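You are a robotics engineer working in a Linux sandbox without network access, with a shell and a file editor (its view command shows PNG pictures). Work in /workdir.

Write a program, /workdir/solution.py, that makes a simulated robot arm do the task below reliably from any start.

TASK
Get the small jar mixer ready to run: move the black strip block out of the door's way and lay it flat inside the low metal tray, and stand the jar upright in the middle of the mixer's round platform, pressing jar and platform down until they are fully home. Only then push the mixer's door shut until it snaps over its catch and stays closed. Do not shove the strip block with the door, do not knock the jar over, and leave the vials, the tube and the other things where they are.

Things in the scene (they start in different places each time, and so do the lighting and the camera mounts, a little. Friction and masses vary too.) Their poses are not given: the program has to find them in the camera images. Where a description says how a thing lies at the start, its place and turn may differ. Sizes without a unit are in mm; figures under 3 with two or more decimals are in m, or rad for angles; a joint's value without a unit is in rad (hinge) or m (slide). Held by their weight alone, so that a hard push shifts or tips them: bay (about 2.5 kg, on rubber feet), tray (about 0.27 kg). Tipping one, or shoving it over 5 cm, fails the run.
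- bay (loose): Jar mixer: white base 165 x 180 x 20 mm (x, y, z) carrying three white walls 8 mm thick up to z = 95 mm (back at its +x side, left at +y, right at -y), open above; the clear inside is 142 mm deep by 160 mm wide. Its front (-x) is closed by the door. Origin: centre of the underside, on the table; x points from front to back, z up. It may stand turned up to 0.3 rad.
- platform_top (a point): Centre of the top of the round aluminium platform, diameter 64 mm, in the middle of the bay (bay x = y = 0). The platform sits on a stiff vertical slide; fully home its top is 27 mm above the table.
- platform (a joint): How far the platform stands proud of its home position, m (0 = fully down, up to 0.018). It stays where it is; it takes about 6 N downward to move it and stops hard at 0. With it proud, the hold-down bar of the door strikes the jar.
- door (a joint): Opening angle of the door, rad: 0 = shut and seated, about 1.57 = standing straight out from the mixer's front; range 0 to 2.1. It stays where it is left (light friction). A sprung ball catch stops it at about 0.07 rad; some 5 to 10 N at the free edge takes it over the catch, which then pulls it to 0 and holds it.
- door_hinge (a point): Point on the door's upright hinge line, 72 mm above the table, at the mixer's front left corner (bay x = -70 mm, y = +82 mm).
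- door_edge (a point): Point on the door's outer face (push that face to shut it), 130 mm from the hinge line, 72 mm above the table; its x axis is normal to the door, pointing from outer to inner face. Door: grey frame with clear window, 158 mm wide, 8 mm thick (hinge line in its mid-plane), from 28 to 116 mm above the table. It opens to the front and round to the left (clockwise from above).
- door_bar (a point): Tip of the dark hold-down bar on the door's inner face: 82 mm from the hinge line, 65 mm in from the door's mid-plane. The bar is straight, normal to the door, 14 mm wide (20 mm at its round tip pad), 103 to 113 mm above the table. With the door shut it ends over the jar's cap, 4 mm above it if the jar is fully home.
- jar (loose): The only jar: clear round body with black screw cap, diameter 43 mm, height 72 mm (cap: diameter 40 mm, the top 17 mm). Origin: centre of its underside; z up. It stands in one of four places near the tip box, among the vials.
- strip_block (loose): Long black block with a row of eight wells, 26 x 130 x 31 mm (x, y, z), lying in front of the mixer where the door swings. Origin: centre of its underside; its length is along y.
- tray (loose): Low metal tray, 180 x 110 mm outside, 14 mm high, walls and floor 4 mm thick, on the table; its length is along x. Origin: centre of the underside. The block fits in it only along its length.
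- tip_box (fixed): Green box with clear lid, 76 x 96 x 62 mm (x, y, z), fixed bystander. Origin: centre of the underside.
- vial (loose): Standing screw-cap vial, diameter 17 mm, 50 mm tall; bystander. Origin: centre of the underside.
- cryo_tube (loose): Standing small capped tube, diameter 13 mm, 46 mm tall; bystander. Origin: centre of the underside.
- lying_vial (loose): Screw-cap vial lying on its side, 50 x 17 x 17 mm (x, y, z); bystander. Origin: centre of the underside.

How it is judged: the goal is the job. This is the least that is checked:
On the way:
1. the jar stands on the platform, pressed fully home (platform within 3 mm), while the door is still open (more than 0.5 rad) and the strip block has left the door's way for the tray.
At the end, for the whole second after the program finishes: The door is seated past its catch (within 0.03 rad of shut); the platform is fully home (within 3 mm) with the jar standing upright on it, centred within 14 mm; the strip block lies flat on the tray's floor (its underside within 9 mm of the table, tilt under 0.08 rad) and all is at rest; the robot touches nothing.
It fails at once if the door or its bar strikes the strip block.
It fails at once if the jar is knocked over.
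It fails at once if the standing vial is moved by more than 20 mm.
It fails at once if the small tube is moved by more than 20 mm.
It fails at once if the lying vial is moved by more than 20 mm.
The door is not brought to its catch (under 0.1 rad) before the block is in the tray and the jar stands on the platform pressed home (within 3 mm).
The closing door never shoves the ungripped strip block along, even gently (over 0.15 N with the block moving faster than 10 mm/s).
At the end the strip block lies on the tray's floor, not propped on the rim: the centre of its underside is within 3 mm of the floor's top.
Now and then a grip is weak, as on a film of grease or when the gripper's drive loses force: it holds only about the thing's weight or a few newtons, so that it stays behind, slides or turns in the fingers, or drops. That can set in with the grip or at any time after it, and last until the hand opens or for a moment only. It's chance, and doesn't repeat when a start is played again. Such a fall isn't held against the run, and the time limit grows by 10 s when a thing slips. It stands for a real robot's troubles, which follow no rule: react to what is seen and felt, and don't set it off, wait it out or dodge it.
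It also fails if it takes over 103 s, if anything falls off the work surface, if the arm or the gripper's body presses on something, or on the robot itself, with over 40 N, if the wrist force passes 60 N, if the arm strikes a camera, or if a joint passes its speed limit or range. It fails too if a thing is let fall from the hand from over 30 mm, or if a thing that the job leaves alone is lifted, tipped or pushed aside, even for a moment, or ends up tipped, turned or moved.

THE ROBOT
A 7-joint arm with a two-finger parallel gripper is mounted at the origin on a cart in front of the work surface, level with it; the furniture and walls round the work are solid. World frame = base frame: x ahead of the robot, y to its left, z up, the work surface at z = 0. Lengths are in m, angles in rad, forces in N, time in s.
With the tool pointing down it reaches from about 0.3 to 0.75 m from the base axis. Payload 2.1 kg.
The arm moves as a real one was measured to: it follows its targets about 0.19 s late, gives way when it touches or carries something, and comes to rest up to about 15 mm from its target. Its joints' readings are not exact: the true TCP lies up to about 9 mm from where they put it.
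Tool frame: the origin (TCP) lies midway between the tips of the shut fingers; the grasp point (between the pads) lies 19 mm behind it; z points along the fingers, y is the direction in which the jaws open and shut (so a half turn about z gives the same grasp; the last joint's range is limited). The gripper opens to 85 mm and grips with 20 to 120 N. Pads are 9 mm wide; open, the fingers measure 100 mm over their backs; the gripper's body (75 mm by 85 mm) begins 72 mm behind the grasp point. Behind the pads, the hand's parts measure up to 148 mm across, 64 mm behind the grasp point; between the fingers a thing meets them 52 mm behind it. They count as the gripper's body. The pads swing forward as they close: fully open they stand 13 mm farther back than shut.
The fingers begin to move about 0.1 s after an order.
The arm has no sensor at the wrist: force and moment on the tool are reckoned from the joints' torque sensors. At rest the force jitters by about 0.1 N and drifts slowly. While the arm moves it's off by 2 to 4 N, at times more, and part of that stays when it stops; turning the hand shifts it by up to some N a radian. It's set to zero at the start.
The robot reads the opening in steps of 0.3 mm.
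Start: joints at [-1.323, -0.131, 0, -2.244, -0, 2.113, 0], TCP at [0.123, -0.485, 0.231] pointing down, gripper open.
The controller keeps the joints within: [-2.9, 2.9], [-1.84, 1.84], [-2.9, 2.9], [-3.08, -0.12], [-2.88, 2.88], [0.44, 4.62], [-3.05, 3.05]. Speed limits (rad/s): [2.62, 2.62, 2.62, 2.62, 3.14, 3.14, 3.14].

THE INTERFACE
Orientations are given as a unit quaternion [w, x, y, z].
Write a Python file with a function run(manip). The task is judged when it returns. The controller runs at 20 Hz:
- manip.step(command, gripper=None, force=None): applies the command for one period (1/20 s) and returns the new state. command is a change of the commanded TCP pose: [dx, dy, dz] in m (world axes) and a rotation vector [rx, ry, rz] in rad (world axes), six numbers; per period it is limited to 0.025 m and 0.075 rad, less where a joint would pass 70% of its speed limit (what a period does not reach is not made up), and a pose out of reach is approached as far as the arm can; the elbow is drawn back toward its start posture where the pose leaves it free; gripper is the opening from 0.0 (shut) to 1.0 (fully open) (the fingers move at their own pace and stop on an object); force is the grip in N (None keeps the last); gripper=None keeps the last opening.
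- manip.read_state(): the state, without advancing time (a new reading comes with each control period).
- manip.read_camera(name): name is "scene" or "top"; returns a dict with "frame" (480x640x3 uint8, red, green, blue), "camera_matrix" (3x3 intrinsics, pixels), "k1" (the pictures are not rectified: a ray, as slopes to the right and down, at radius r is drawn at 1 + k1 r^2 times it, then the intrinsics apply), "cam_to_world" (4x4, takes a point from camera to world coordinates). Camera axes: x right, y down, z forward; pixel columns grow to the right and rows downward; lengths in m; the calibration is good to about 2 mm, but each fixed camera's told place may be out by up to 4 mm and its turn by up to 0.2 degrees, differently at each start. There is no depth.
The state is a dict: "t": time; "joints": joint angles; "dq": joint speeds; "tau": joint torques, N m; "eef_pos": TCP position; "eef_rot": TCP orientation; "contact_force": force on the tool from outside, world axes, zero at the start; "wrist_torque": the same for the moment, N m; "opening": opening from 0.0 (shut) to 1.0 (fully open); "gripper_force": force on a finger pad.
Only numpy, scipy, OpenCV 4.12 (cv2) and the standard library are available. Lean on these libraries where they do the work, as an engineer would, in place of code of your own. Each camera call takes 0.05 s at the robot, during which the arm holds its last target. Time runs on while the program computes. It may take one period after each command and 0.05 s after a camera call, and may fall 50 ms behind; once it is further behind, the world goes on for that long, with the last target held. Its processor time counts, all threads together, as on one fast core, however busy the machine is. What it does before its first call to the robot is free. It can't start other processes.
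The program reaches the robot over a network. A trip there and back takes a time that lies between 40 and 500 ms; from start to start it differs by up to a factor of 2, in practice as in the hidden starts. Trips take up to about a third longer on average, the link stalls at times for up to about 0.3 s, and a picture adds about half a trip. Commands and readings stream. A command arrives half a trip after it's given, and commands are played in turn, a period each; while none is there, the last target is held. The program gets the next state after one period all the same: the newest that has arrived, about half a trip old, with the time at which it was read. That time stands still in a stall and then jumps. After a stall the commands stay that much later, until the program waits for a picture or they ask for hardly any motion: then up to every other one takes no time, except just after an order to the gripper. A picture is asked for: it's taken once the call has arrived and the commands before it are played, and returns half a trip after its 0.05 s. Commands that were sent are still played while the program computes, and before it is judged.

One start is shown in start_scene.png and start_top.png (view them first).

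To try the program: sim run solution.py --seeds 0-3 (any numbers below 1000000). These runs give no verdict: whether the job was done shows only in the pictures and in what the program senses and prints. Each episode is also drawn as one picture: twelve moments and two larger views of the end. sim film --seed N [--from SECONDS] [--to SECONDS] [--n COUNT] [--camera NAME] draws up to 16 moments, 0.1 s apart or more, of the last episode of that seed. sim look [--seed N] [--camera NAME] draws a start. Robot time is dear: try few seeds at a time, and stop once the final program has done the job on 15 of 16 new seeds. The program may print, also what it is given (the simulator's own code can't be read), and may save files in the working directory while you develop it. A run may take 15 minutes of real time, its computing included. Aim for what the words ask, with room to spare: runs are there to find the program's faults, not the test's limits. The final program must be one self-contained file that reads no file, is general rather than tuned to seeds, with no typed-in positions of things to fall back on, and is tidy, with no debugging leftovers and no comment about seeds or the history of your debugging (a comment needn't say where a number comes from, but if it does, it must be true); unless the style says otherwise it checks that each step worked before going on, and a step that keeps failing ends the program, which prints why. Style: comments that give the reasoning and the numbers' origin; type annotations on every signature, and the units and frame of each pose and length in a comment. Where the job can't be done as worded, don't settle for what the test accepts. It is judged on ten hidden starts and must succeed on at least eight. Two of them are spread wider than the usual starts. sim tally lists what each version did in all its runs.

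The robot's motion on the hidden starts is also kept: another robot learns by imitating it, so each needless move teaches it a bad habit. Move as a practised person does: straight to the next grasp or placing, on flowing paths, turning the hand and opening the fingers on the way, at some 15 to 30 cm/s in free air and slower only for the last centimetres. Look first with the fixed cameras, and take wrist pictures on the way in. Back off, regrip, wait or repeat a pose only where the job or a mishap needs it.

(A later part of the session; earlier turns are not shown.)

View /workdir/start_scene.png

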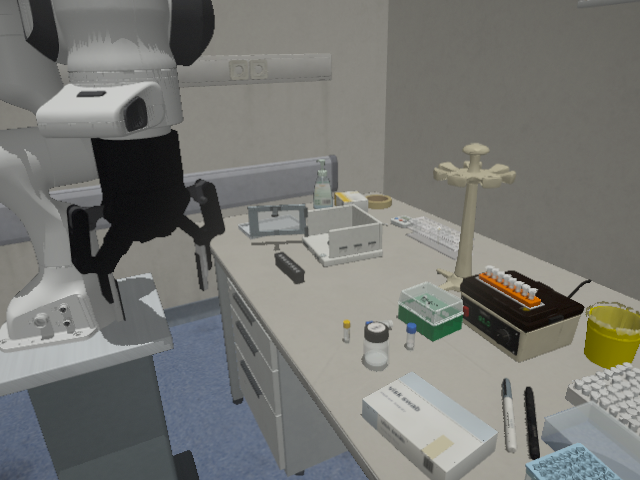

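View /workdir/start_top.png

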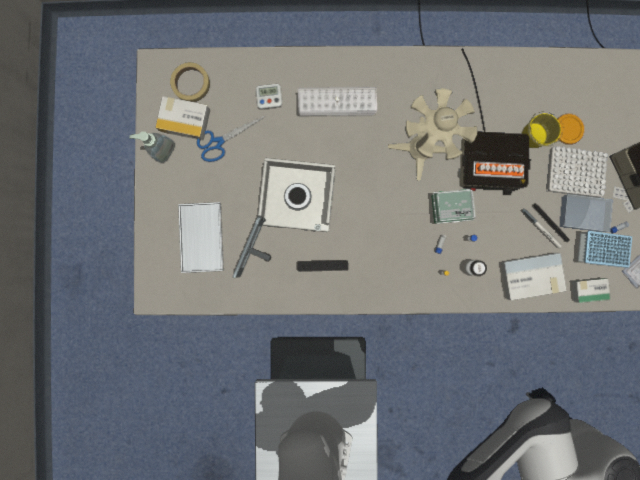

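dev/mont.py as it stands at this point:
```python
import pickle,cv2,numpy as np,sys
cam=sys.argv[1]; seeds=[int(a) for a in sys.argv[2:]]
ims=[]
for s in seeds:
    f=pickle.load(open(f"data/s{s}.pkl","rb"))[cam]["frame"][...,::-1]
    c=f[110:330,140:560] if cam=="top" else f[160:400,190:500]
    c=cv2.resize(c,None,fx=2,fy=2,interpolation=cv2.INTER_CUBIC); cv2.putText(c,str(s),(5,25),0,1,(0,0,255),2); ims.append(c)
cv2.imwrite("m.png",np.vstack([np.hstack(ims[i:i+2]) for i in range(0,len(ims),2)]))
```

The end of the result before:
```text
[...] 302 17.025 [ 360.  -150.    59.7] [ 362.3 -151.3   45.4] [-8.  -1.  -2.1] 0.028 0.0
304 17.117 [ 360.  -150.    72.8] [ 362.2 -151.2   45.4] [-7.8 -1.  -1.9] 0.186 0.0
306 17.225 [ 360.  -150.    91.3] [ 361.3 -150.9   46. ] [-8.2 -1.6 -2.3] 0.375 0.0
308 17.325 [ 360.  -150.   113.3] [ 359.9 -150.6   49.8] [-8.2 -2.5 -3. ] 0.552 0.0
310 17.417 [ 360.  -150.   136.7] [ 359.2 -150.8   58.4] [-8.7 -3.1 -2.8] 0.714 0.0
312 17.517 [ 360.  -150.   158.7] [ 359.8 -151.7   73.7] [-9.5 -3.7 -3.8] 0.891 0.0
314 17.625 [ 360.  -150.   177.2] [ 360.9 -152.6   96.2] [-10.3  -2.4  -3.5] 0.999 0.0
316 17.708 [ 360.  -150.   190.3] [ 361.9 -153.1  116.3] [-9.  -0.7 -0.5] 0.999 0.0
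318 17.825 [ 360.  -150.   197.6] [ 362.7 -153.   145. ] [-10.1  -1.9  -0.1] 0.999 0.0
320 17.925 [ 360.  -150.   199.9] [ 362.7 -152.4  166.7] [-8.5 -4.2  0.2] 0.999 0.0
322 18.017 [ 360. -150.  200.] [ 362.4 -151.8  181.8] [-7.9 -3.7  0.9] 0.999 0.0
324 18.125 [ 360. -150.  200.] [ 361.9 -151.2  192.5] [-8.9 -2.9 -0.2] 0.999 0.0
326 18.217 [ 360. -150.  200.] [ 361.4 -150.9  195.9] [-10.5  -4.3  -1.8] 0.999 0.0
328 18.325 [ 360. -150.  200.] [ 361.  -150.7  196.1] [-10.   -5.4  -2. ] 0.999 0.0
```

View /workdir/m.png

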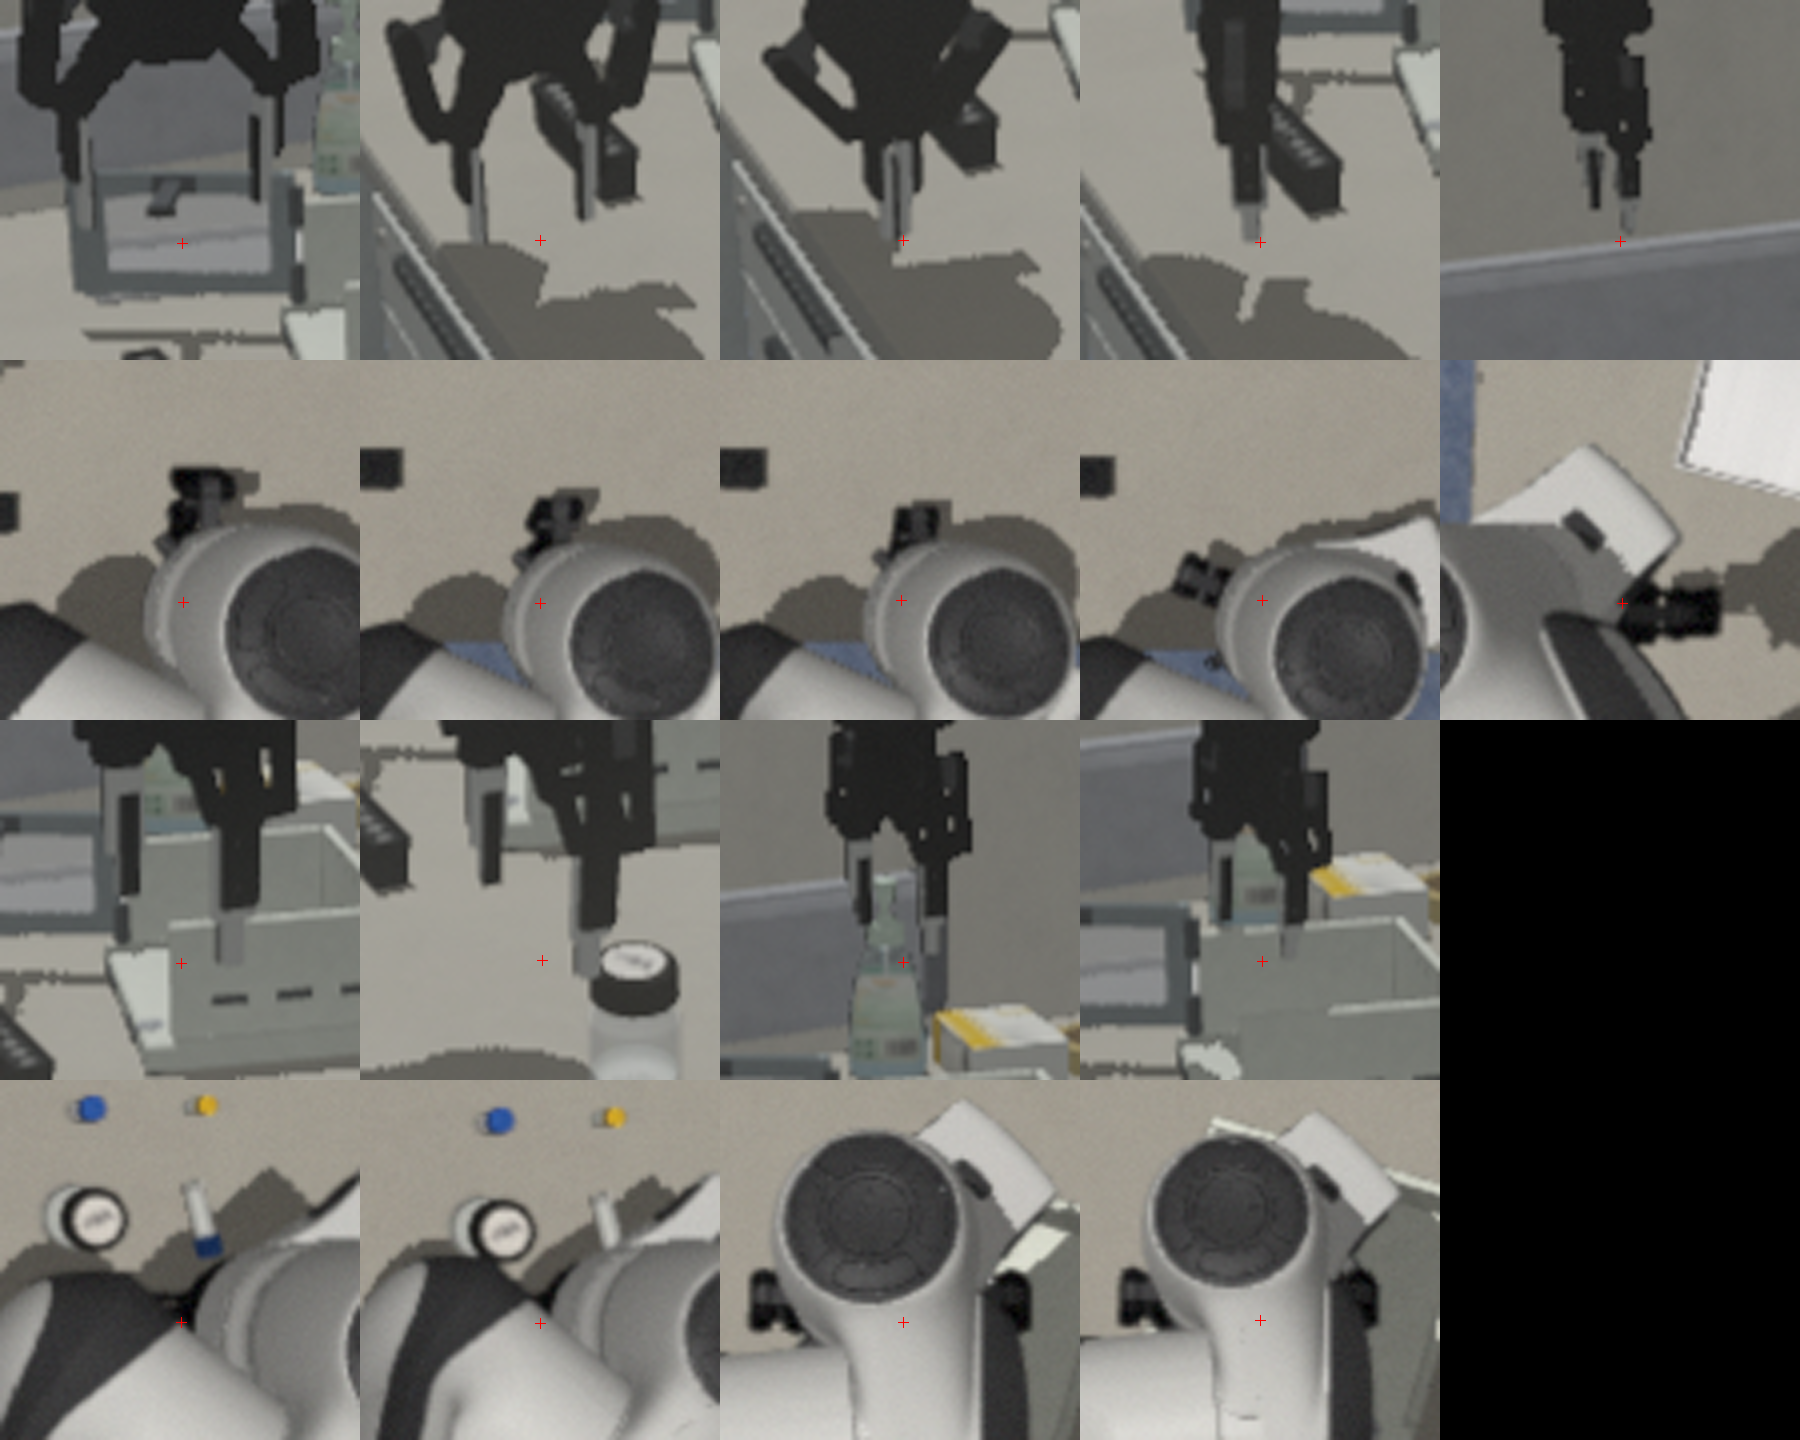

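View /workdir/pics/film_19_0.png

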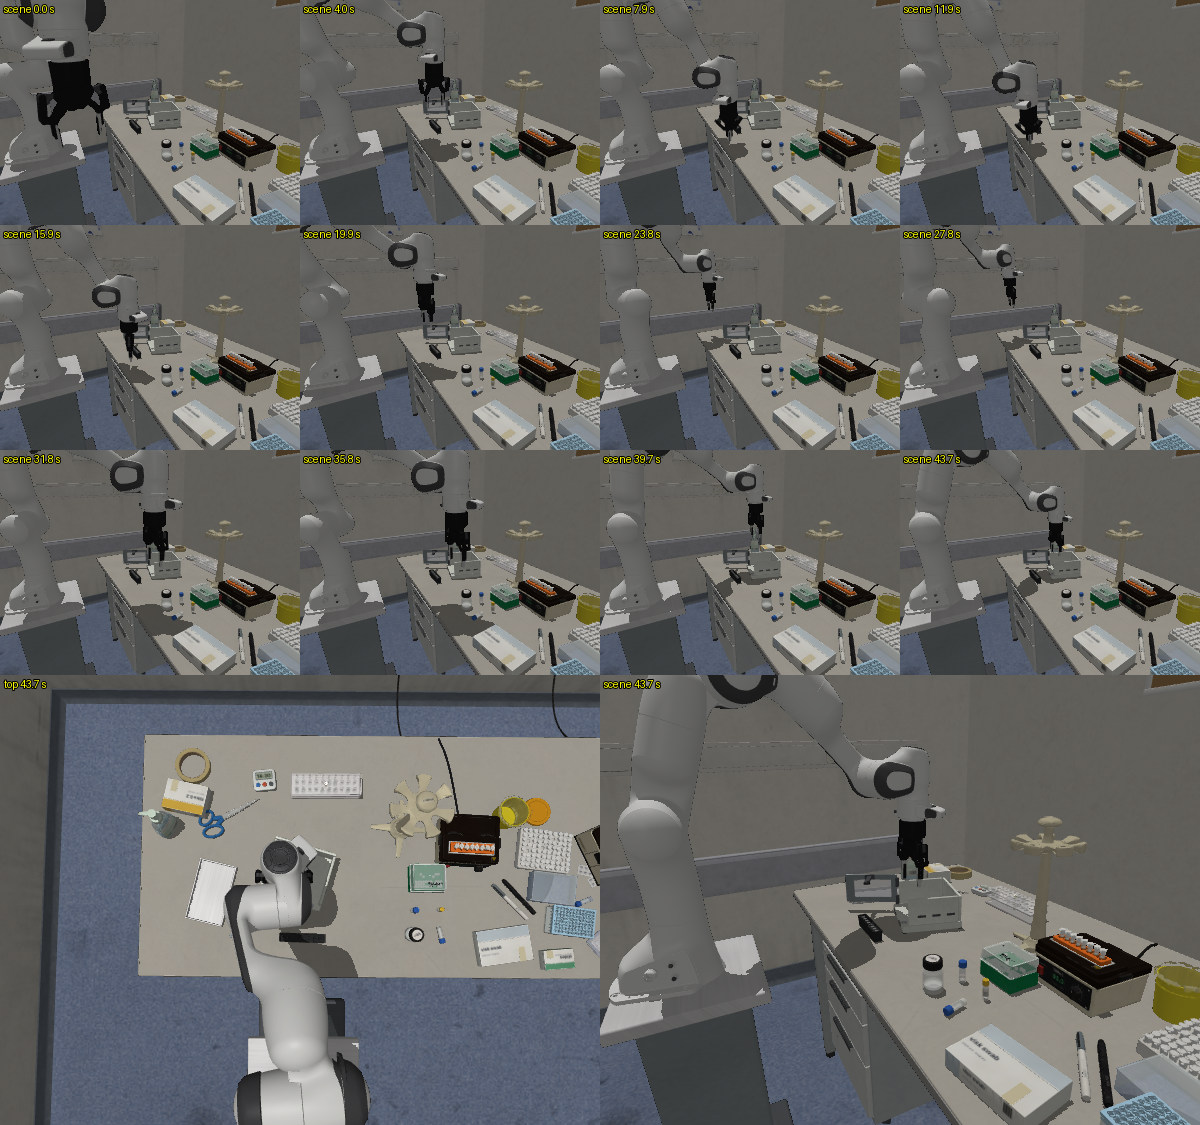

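```bash
cd /workdir; cat > dev/p_head.py <<'E'
"""Get the jar mixer ready: strip block into the tray, jar pressed home, door shut.

Everything is located in the top camera's picture, the grasps are chosen for clearance, and each
step is checked by touch and by a new picture before the next one begins.

Units are m, rad, N and s. Poses are in the world (= robot base) frame unless a comment says
otherwise. A "place" is [x, y, yaw] of a thing's origin on the table. A "hand pose" is
[x, y, z, yaw, lean] of the TCP: yaw is the heading of tool x (the jaws open across it), lean swings
the fingertips from straight down toward that heading.
"""
from __future__ import annotations

from collections.abc import Callable, Sequence
from dataclasses import dataclass
from itertools import product
from typing import Any

import cv2
import numpy as np
from scipy.ndimage import gaussian_filter1d, map_coordinates
from scipy.optimize import minimize
from scipy.spatial.transform import Rotation

Array = np.ndarray

# Sizes from the task description, m.
BLOCK_LENGTH, BLOCK_WIDTH, BLOCK_HEIGHT = 0.130, 0.026, 0.031
TRAY_LENGTH, TRAY_WIDTH, TRAY_HEIGHT, TRAY_WALL = 0.180, 0.110, 0.014, 0.004
JAR_DIAMETER, JAR_HEIGHT, CAP_DIAMETER, CAP_HEIGHT = 0.043, 0.072, 0.040, 0.017
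PLATFORM_HOME, PLATFORM_TRAVEL = 0.027, 0.018
BASE_TOP, WALL_TOP = 0.020, 0.095
DOOR_WIDTH, DOOR_HALF, DOOR_BOTTOM, DOOR_TOP = 0.158, 0.004, 0.028, 0.116
HINGE = np.array([-0.070, 0.082])  # bay frame
BAR_AT, BAR_REACH, BAR_HALF, BAR_TOP = 0.082, 0.065, 0.007, 0.113
VIAL_HEIGHT, TIP_BOX_HEIGHT = 0.050, 0.062
MAX_OPENING = 0.085
REACH = (0.25, 0.80)  # from the base axis: the arm's 0.3 to 0.75 m, and 5 cm to spare


class StepFailed(Exception):
    """A step cannot be done; the message says why."""


# ---------------------------------------------------------------- geometry

def heading(yaw: float) -> Array:
    """Horizontal unit vector [x, y] at the given yaw."""
    return np.array([np.cos(yaw), np.sin(yaw)])


def nearest_turn(yaw: float, near: float, period: float = np.pi) -> float:
    """The angle equal to yaw, give or take whole periods, that lies closest to near."""
    return near + (yaw - near + period / 2) % period - period / 2


def to_world(place: Sequence[float], points: Array) -> Array:
    """Points [..., 2 or 3] given in the frame of a place, in the world frame."""
    c, s = heading(place[2])
    out = np.array(points, float)
    out[..., :2] = out[..., :2] @ np.array([[c, s], [-s, c]]) + np.asarray(place[:2])
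    return out


def to_local(place: Sequence[float], points: Array) -> Array:
    """World points [..., 2 or 3] in the frame of a place."""
    c, s = heading(place[2])
    out = np.array(points, float)
    out[..., :2] = (out[..., :2] - np.asarray(place[:2])) @ np.array([[c, -s], [s, c]])
    return out


def line(start: Sequence[float], end: Sequence[float], z: float, spacing: float = 0.003) -> Array:
    """Points [n, 3] at height z, evenly spread from one [x, y] to another."""
    count = max(2, round(float(np.linalg.norm(np.subtract(end, start))) / spacing) + 1)
    return np.linspace([*start, z], [*end, z], count)


def door_place(bay: Array, angle: float) -> Array:
    """The door's frame: origin on the hinge, x from outer to inner face, the leaf along -y."""
    return np.array([*to_world(bay, HINGE), bay[2] - angle])


E
cat > dev/p_see.py <<'E'
# ---------------------------------------------------------------- seeing

class Picture:
    """One camera frame, with the means to look things up in it by world position."""

    # The mapped part of the bench (x and y ranges, m) covers all that the arm can reach on it.
    X_RANGE, Y_RANGE, CELL = (0.20, 0.84), (-0.66, 0.66), 0.002

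    def __init__(self, shot: dict[str, Any]) -> None:
        self.colour = shot["frame"].astype(np.float32)
        self.intrinsics, self.k1 = shot["camera_matrix"], shot["k1"]
        self.axes, self.origin = shot["cam_to_world"][:3, :3], shot["cam_to_world"][:3, 3]
        # Brightness is counted in units of the bare bench, so that thresholds hold in any light.
        grey = self.colour.mean(axis=2)
        self.grey = grey / np.median(self.plan_view(grey, 0.0, cell=0.02))

    def project(self, points: Array) -> Array:
        """Pixels [..., (column, row)] at which world points [..., 3] are drawn."""
        ray = (points - self.origin) @ self.axes
        slope = ray[..., :2] / ray[..., 2:]
        slope = slope * (1 + self.k1 * (slope[..., :1] ** 2 + slope[..., 1:] ** 2))
        return slope * np.diag(self.intrinsics)[:2] + self.intrinsics[:2, 2]

    def brightness(self, points: Array) -> Array:
        """Brightness at world points [..., 3]."""
        pixels = self.project(points)
        return map_coordinates(self.grey, [pixels[..., 1], pixels[..., 0]], order=1, mode="nearest")

    @classmethod
    def grid(cls, cell: float = CELL) -> Array:
        """World [x, y] of each cell of a plan view; rows run along x, columns along y."""
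        axes = np.arange(*cls.X_RANGE, cell), np.arange(*cls.Y_RANGE, cell)
        return np.stack(np.meshgrid(*axes, indexing="ij"), axis=-1)

    @classmethod
    def cell_to_world(cls, column_row: Array) -> Array:
        """World [..., (x, y)] of plan view coordinates as OpenCV gives them."""
        return np.asarray(column_row)[..., ::-1] * cls.CELL + [cls.X_RANGE[0], cls.Y_RANGE[0]]

    def plan_view(self, image: Array, z: float, cell: float = CELL) -> Array:
        """The image redrawn to scale on the level plane at height z."""
        xy = self.grid(cell)
        pixels = self.project(np.dstack([xy, np.full(xy.shape[:2], z)])).astype(np.float32)
        return cv2.remap(image, pixels, None, cv2.INTER_LINEAR, borderMode=cv2.BORDER_REPLICATE)

    def contrast(self, place: Sequence[float], edges: Array) -> Array:
        """Rise in brightness from inside to outside at each edge sample [2, n, 3] of a thing."""
        inside, outside = self.brightness(to_world(place, edges))
        return outside - inside


EDGE_STEP = 0.0018  # m either side of an edge: about the blur of a 2.5 mm pixel


def edge(start: Sequence[float], end: Sequence[float], z: float) -> Array:
    """Sample pairs [2, n, 3] across a straight edge, whose inside lies left of its direction."""
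    along = np.subtract(end, start) / np.linalg.norm(np.subtract(end, start))
    step = EDGE_STEP * np.array([along[1], -along[0], 0.0])
    points = line(start, end, z)
    return np.stack([points - step, points + step])


def round_edge(radius: float, z: float) -> Array:
    """Sample pairs [2, n, 3] across a circle about the origin."""
    ring = heading(np.linspace(0, 2 * np.pi, 48, endpoint=False)).T
    return np.stack([np.column_stack([ring * r, np.full(len(ring), z)])
                     for r in (radius - EDGE_STEP, radius + EDGE_STEP)])


def box_edges(length: float, width: float, z: float) -> Array:
    """Sample pairs [2, n, 3] across a centred rectangle whose length lies along x."""
    corners = np.array([[-1, -1], [1, -1], [1, 1], [-1, 1]]) * [length / 2, width / 2]
    return np.hstack([edge(corners[i - 1], corners[i], z) for i in range(4)])


def climb(score: Callable[[Array], float], start: Sequence[float], step: Sequence[float]) -> Array:
    """The local maximum of score near start; step is the size of the first move in each value."""
    origin, scale = np.array(start, float), np.array(step)
    simplex = np.vstack([np.zeros(len(scale)), np.eye(len(scale))])
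    best = minimize(lambda u: -score(origin + u * scale), simplex[0], method="Nelder-Mead",
                    options={"initial_simplex": simplex, "xatol": 0.05, "fatol": 1e-3})
    return origin + best.x * scale


def within_reach(xy: Array) -> Array:
    """Whether the arm can work at world [..., (x, y)]."""
    distance = np.linalg.norm(xy, axis=-1)
    return (distance > REACH[0]) & (distance < REACH[1])


def find_rings(picture: Picture, z: float, bands: Sequence[tuple[float, float]]) -> Array | None:
    """World [x, y] of a round pattern at height z, given as (outer radius, brightness) bands."""
    radii, shades = np.array(bands).T
    half = int(radii[-1] / Picture.CELL)
    distance = np.hypot(*np.mgrid[-half:half + 1, -half:half + 1]) * Picture.CELL
    pattern = shades[np.minimum(np.searchsorted(radii, distance), len(radii) - 1)]
    pattern = cv2.GaussianBlur(pattern.astype(np.float32), (0, 0), 0.7)
    view = np.pad(picture.plan_view(picture.grey, z), half, mode="edge")
    match = cv2.matchTemplate(view, pattern, cv2.TM_CCOEFF_NORMED) * within_reach(Picture.grid())
    _, best, _, where = cv2.minMaxLoc(match)
    DBG.append(round(best, 2))
    if best < 0.6:
        return None
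    # Each band's border but the last is an edge of known sign.
    borders = [(round_edge(r, z), np.sign(rise)) for r, rise in zip(radii, np.diff(shades))]
    return climb(lambda xy: sum(sign * picture.contrast([*xy, 0], e).mean() for e, sign in borders),
                 Picture.cell_to_world(where), [0.001, 0.001])


def find_jar(picture: Picture, base: float) -> Array | None:
    """World [x, y] of the jar standing at height base, by its black cap with a white label."""
    return find_rings(picture, base + JAR_HEIGHT, [(0.015, 1.2), (CAP_DIAMETER / 2, 0.3), (0.024, 1.0)])


def find_bay(picture: Picture) -> Array:
    """The mixer's place: its middle from the platform's black mat, its yaw from the walls."""
    centre = find_rings(picture, PLATFORM_HOME + PLATFORM_TRAVEL / 2, [(0.0225, 0.2), (0.030, 1.2)])
    if centre is None:
        raise StepFailed("the mixer's platform is not to be seen")
    # Bay frame: both borders of the top of each wall, and the front of the base.
    edges = [edge((-0.064, side * y), (0.074, side * y), WALL_TOP)
             for side in (-1, 1) for y in (0.080, 0.088)]
    edges += [edge((x, -0.080), (x, 0.080), WALL_TOP) for x in (0.0745, 0.0825)]
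    edges = np.hstack(edges + [edge((-0.0825, -0.085), (-0.0825, 0.070), BASE_TOP)])

    def score(yaw: Array) -> float:
        return np.sqrt(np.abs(picture.contrast([*centre, yaw[0]], edges))).mean()

    # Less than an eighth of a turn either way, so that the square outline cannot mislead.
    coarse = max(np.arange(-0.7, 0.7, 0.015)[:, None], key=score)
    return np.array([*centre, *climb(score, coarse, [0.008])])


def find_door(picture: Picture, bay: Array) -> float:
    """The door's opening angle, from the dark outline of its leaf and bar."""
    bar = [edge((0.008, -BAR_AT - BAR_HALF), (0.055, -BAR_AT - BAR_HALF), BAR_TOP),
           edge((0.055, -BAR_AT + BAR_HALF), (0.008, -BAR_AT + BAR_HALF), BAR_TOP)]
    # The outline of a face is its top border if it looks away from the camera, else its lowest.
    outlines = {
        inner_seen: np.hstack(bar + [
            edge((DOOR_HALF, -0.150), (DOOR_HALF, -0.020), DOOR_BOTTOM if inner_seen else DOOR_TOP),
            edge((-DOOR_HALF, -0.020), (-DOOR_HALF, -0.150), DOOR_TOP if inner_seen else DOOR_BOTTOM)])
        for inner_seen in (False, True)}

    def score(angle: Array) -> float:
        door = door_place(bay, angle[0])
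        return picture.contrast(door, outlines[bool(to_local(door, picture.origin)[0] > 0)]).mean()

    angle = climb(score, max(np.arange(-0.06, 2.2, 0.015)[:, None], key=score), [0.008])
    DBG.append(round(score(angle), 2))
    if score(angle) < 0.08:
        raise StepFailed("the door is not to be seen")
    return float(angle[0])


def dark_boxes(picture: Picture, z: float) -> list[tuple[Array, float, float]]:
    """(place, length, width) of each dark, well filled rectangle in reach; yaw is along its length."""
    view = picture.plan_view(picture.grey, z)
    boxes = []
    # Black things show at 0.15 to 0.45 of the bench's brightness, depending on the light.
    for level in (0.3, 0.4, 0.5, 0.6):
        outlines, _ = cv2.findContours(np.uint8(view < level), cv2.RETR_LIST, cv2.CHAIN_APPROX_SIMPLE)
        for outline in outlines:
            box = cv2.minAreaRect(outline)
            if cv2.contourArea(outline) < max(30, 0.7 * box[1][0] * box[1][1]):
                continue
            corners = Picture.cell_to_world(cv2.boxPoints(box))
            short, long = sorted(np.diff(corners[:3], axis=0), key=np.linalg.norm)
            if within_reach(corners.mean(axis=0)):
                boxes.append((np.array([*corners.mean(axis=0), np.arctan2(long[1], long[0])]),
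                              float(np.linalg.norm(long)), float(np.linalg.norm(short))))
    return boxes


def find_block(picture: Picture) -> Array | None:
    """The strip block's place, with yaw along its length."""
    z = BLOCK_HEIGHT * 0.6
    edges = box_edges(BLOCK_LENGTH, BLOCK_WIDTH + 0.001, z)
    places = [place for place, length, width in dark_boxes(picture, z)
              if abs(length - BLOCK_LENGTH) < 0.015 and 0.019 < width < 0.042]
    if not places:
        return None

    def score(place: Array) -> float:
        return picture.contrast(place, edges).mean()

    return climb(score, max(places, key=score), [0.001, 0.001, 0.01])


def find_tray(picture: Picture) -> Array:
    """The tray's place, from the four straight sides of its rim; yaw is along its length."""
    z = TRAY_HEIGHT * 0.7
    view = picture.plan_view(picture.grey, z)
    size = view.shape[::-1]
    length, width = (round((side - TRAY_WALL) / Picture.CELL) for side in (TRAY_LENGTH, TRAY_WIDTH))
    reach = np.float32(within_reach(Picture.grid()))
    best, coarse = 0.0, np.zeros(3)
    for yaw in np.arange(-0.8, 0.81, 0.05):
        turn = cv2.getRotationMatrix2D((size[0] / 2, size[1] / 2), -np.degrees(yaw), 1.0)
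        turned = cv2.warpAffine(view, turn, size, borderMode=cv2.BORDER_REPLICATE)
        # Slopes are capped so that a faint but unbroken rim counts for more than bold clutter.
        slope_x, slope_y = (np.minimum(np.abs(cv2.Sobel(turned, -1, dx, 1 - dx)) / 8, 0.04) for dx in (0, 1))
        ends, sides = cv2.blur(slope_x, (width, 3)), cv2.blur(slope_y, (3, length))
        rim = [np.roll(ends, way * length // 2, 0) for way in (-1, 1)]
        rim += [np.roll(sides, way * width // 2, 1) for way in (-1, 1)]
        clutter = cv2.blur(slope_x + slope_y, (width - 12, length - 12))
        score = (sum(rim) / 4 + np.minimum.reduce(rim) - clutter) * cv2.warpAffine(reach, turn, size)
        _, value, _, where = cv2.minMaxLoc(score)
        if value > best:
            cell = cv2.invertAffineTransform(turn) @ [*where, 1]
            best, coarse = value, np.array([*Picture.cell_to_world(cell), yaw])
    DBG.append(round(best, 3))
    if best < 0.015:
        raise StepFailed("the tray is not to be seen")
    edges = np.hstack([box_edges(TRAY_LENGTH - inset, TRAY_WIDTH - inset, z) for inset in (0, 2 * TRAY_WALL)])
    return climb(lambda place: np.sqrt(np.abs(picture.contrast(place, edges))).mean(),
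                 coarse, [0.001, 0.001, 0.015])


def find_bystanders(picture: Picture) -> Array:
    """World points [n, 3] on the tops of the vials and the tip box, found by their strong colours."""
    hue, saturation, _ = cv2.split(cv2.cvtColor(picture.colour, cv2.COLOR_RGB2HSV))
    green = (hue > 100) & (hue < 175) & (saturation > 0.15)
    caps = (saturation > 0.55) & (picture.grey > 0.35)
    points = []
    for mask, z in ((caps, VIAL_HEIGHT), (green, TIP_BOX_HEIGHT)):
        view = cv2.morphologyEx(picture.plan_view(np.uint8(mask), z), cv2.MORPH_OPEN, np.ones((3, 3)))
        xy = Picture.grid()[::2, ::2][cv2.morphologyEx(view, cv2.MORPH_GRADIENT, np.ones((3, 3)))[::2, ::2] > 0]
        points.append(np.column_stack([xy, np.full(len(xy), z)]))
    return np.vstack(points)


E
cat > dev/tp.py <<'E'
import sys,pickle,time
DBG=[]
exec(open("dev/p_head.py").read()+open("dev/p_see.py").read())
cv2.setNumThreads(1)
np.set_printoptions(suppress=True,precision=3,linewidth=200)
ims=[]
for s in map(int,sys.argv[1:]):
    d=pickle.load(open(f"data/s{s}.pkl","rb")); DBG.clear(); t=time.process_time()
    p=Picture(d["top"]); bay=find_bay(p); a=find_door(p,bay); b=find_block(p); t1=time.process_time(); tr=find_tray(p); t2=time.process_time(); j=find_jar(p,0); by=find_bystanders(p)
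    print(s,bay,round(a,3),b,tr,j,np.array(DBG),len(by),"%.2f %.2f"%(time.process_time()-t,t2-t1))
    S=4; im=cv2.resize(d["top"]["frame"][...,::-1],None,fx=S,fy=S,interpolation=cv2.INTER_CUBIC)
    def dr(P,c=(0,0,255)):
        for u in (p.project(P)+.5)*S-.5: cv2.circle(im,tuple(int(round(x)) for x in u),1,c,-1)
    dr(to_world(b,box_edges(.13,.026,.031).mean(0)));dr(to_world(tr,box_edges(.18,.11,.014).mean(0)));dr(to_world(bay,box_edges(.165,.176,.095).mean(0)))
    dr(to_world([*j,0],round_edge(.02,.072).mean(0)));dr(to_world(bay,round_edge(.0225,.036).mean(0)));dr(by,(255,0,255))
    dp=door_place(bay,a);dr(to_world(dp,np.vstack([line((0,0),(0,-.158),.116),line((0,-.082),(.065,-.082),.113)])),(0,255,255))
    im=im[130*S:325*S,130*S:520*S]; cv2.putText(im,str(s),(5,25),0,1,(0,0,255),2); ims.append(im)
if len(ims)<=2: cv2.imwrite("m.png",np.vstack(ims))
else: cv2.imwrite("m.png",cv2.resize(np.vstack([np.hstack(ims[i:i+3]) for i in range(0,len(ims)-2,3)]),None,fx=.42,fy=.42,interpolation=cv2.INTER_AREA))
E
python3 dev/tp.py $(seq 0 15); cp m.png m1.png; python3 dev/tp.py 6 11
```

View /workdir/m1.png

View /workdir/m.png

```text
6 [ 0.686  0.028 -0.078] 1.887 [ 0.512 -0.035  1.273] [0.467 0.217 0.242] [ 0.469 -0.259] [0.93  0.14  0.056 0.86 ] 471 0.61 0.35
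11 [ 0.643 -0.027 -0.282] 1.563 [ 0.449 -0.056  1.357] [ 0.58   0.318 -0.093] [ 0.474 -0.19 ] [0.91  0.24  0.054 0.83 ] 608 0.59 0.35
Traceback (most recent call last):
  File "/workdir/dev/tp.py", line 9, in <module>
    p=Picture(d["top"]); bay=find_bay(p); a=find_door(p,bay); b=find_block(p); t1=time.process_time(); tr=find_tray(p); t2=time.process_time(); j=find_jar(p,0); by=find_bystanders(p)
                                            ~~~~~~~~~^^^^^^^
  File "<string>", line 234, in find_door
StepFailed: the door is not to be seen
```

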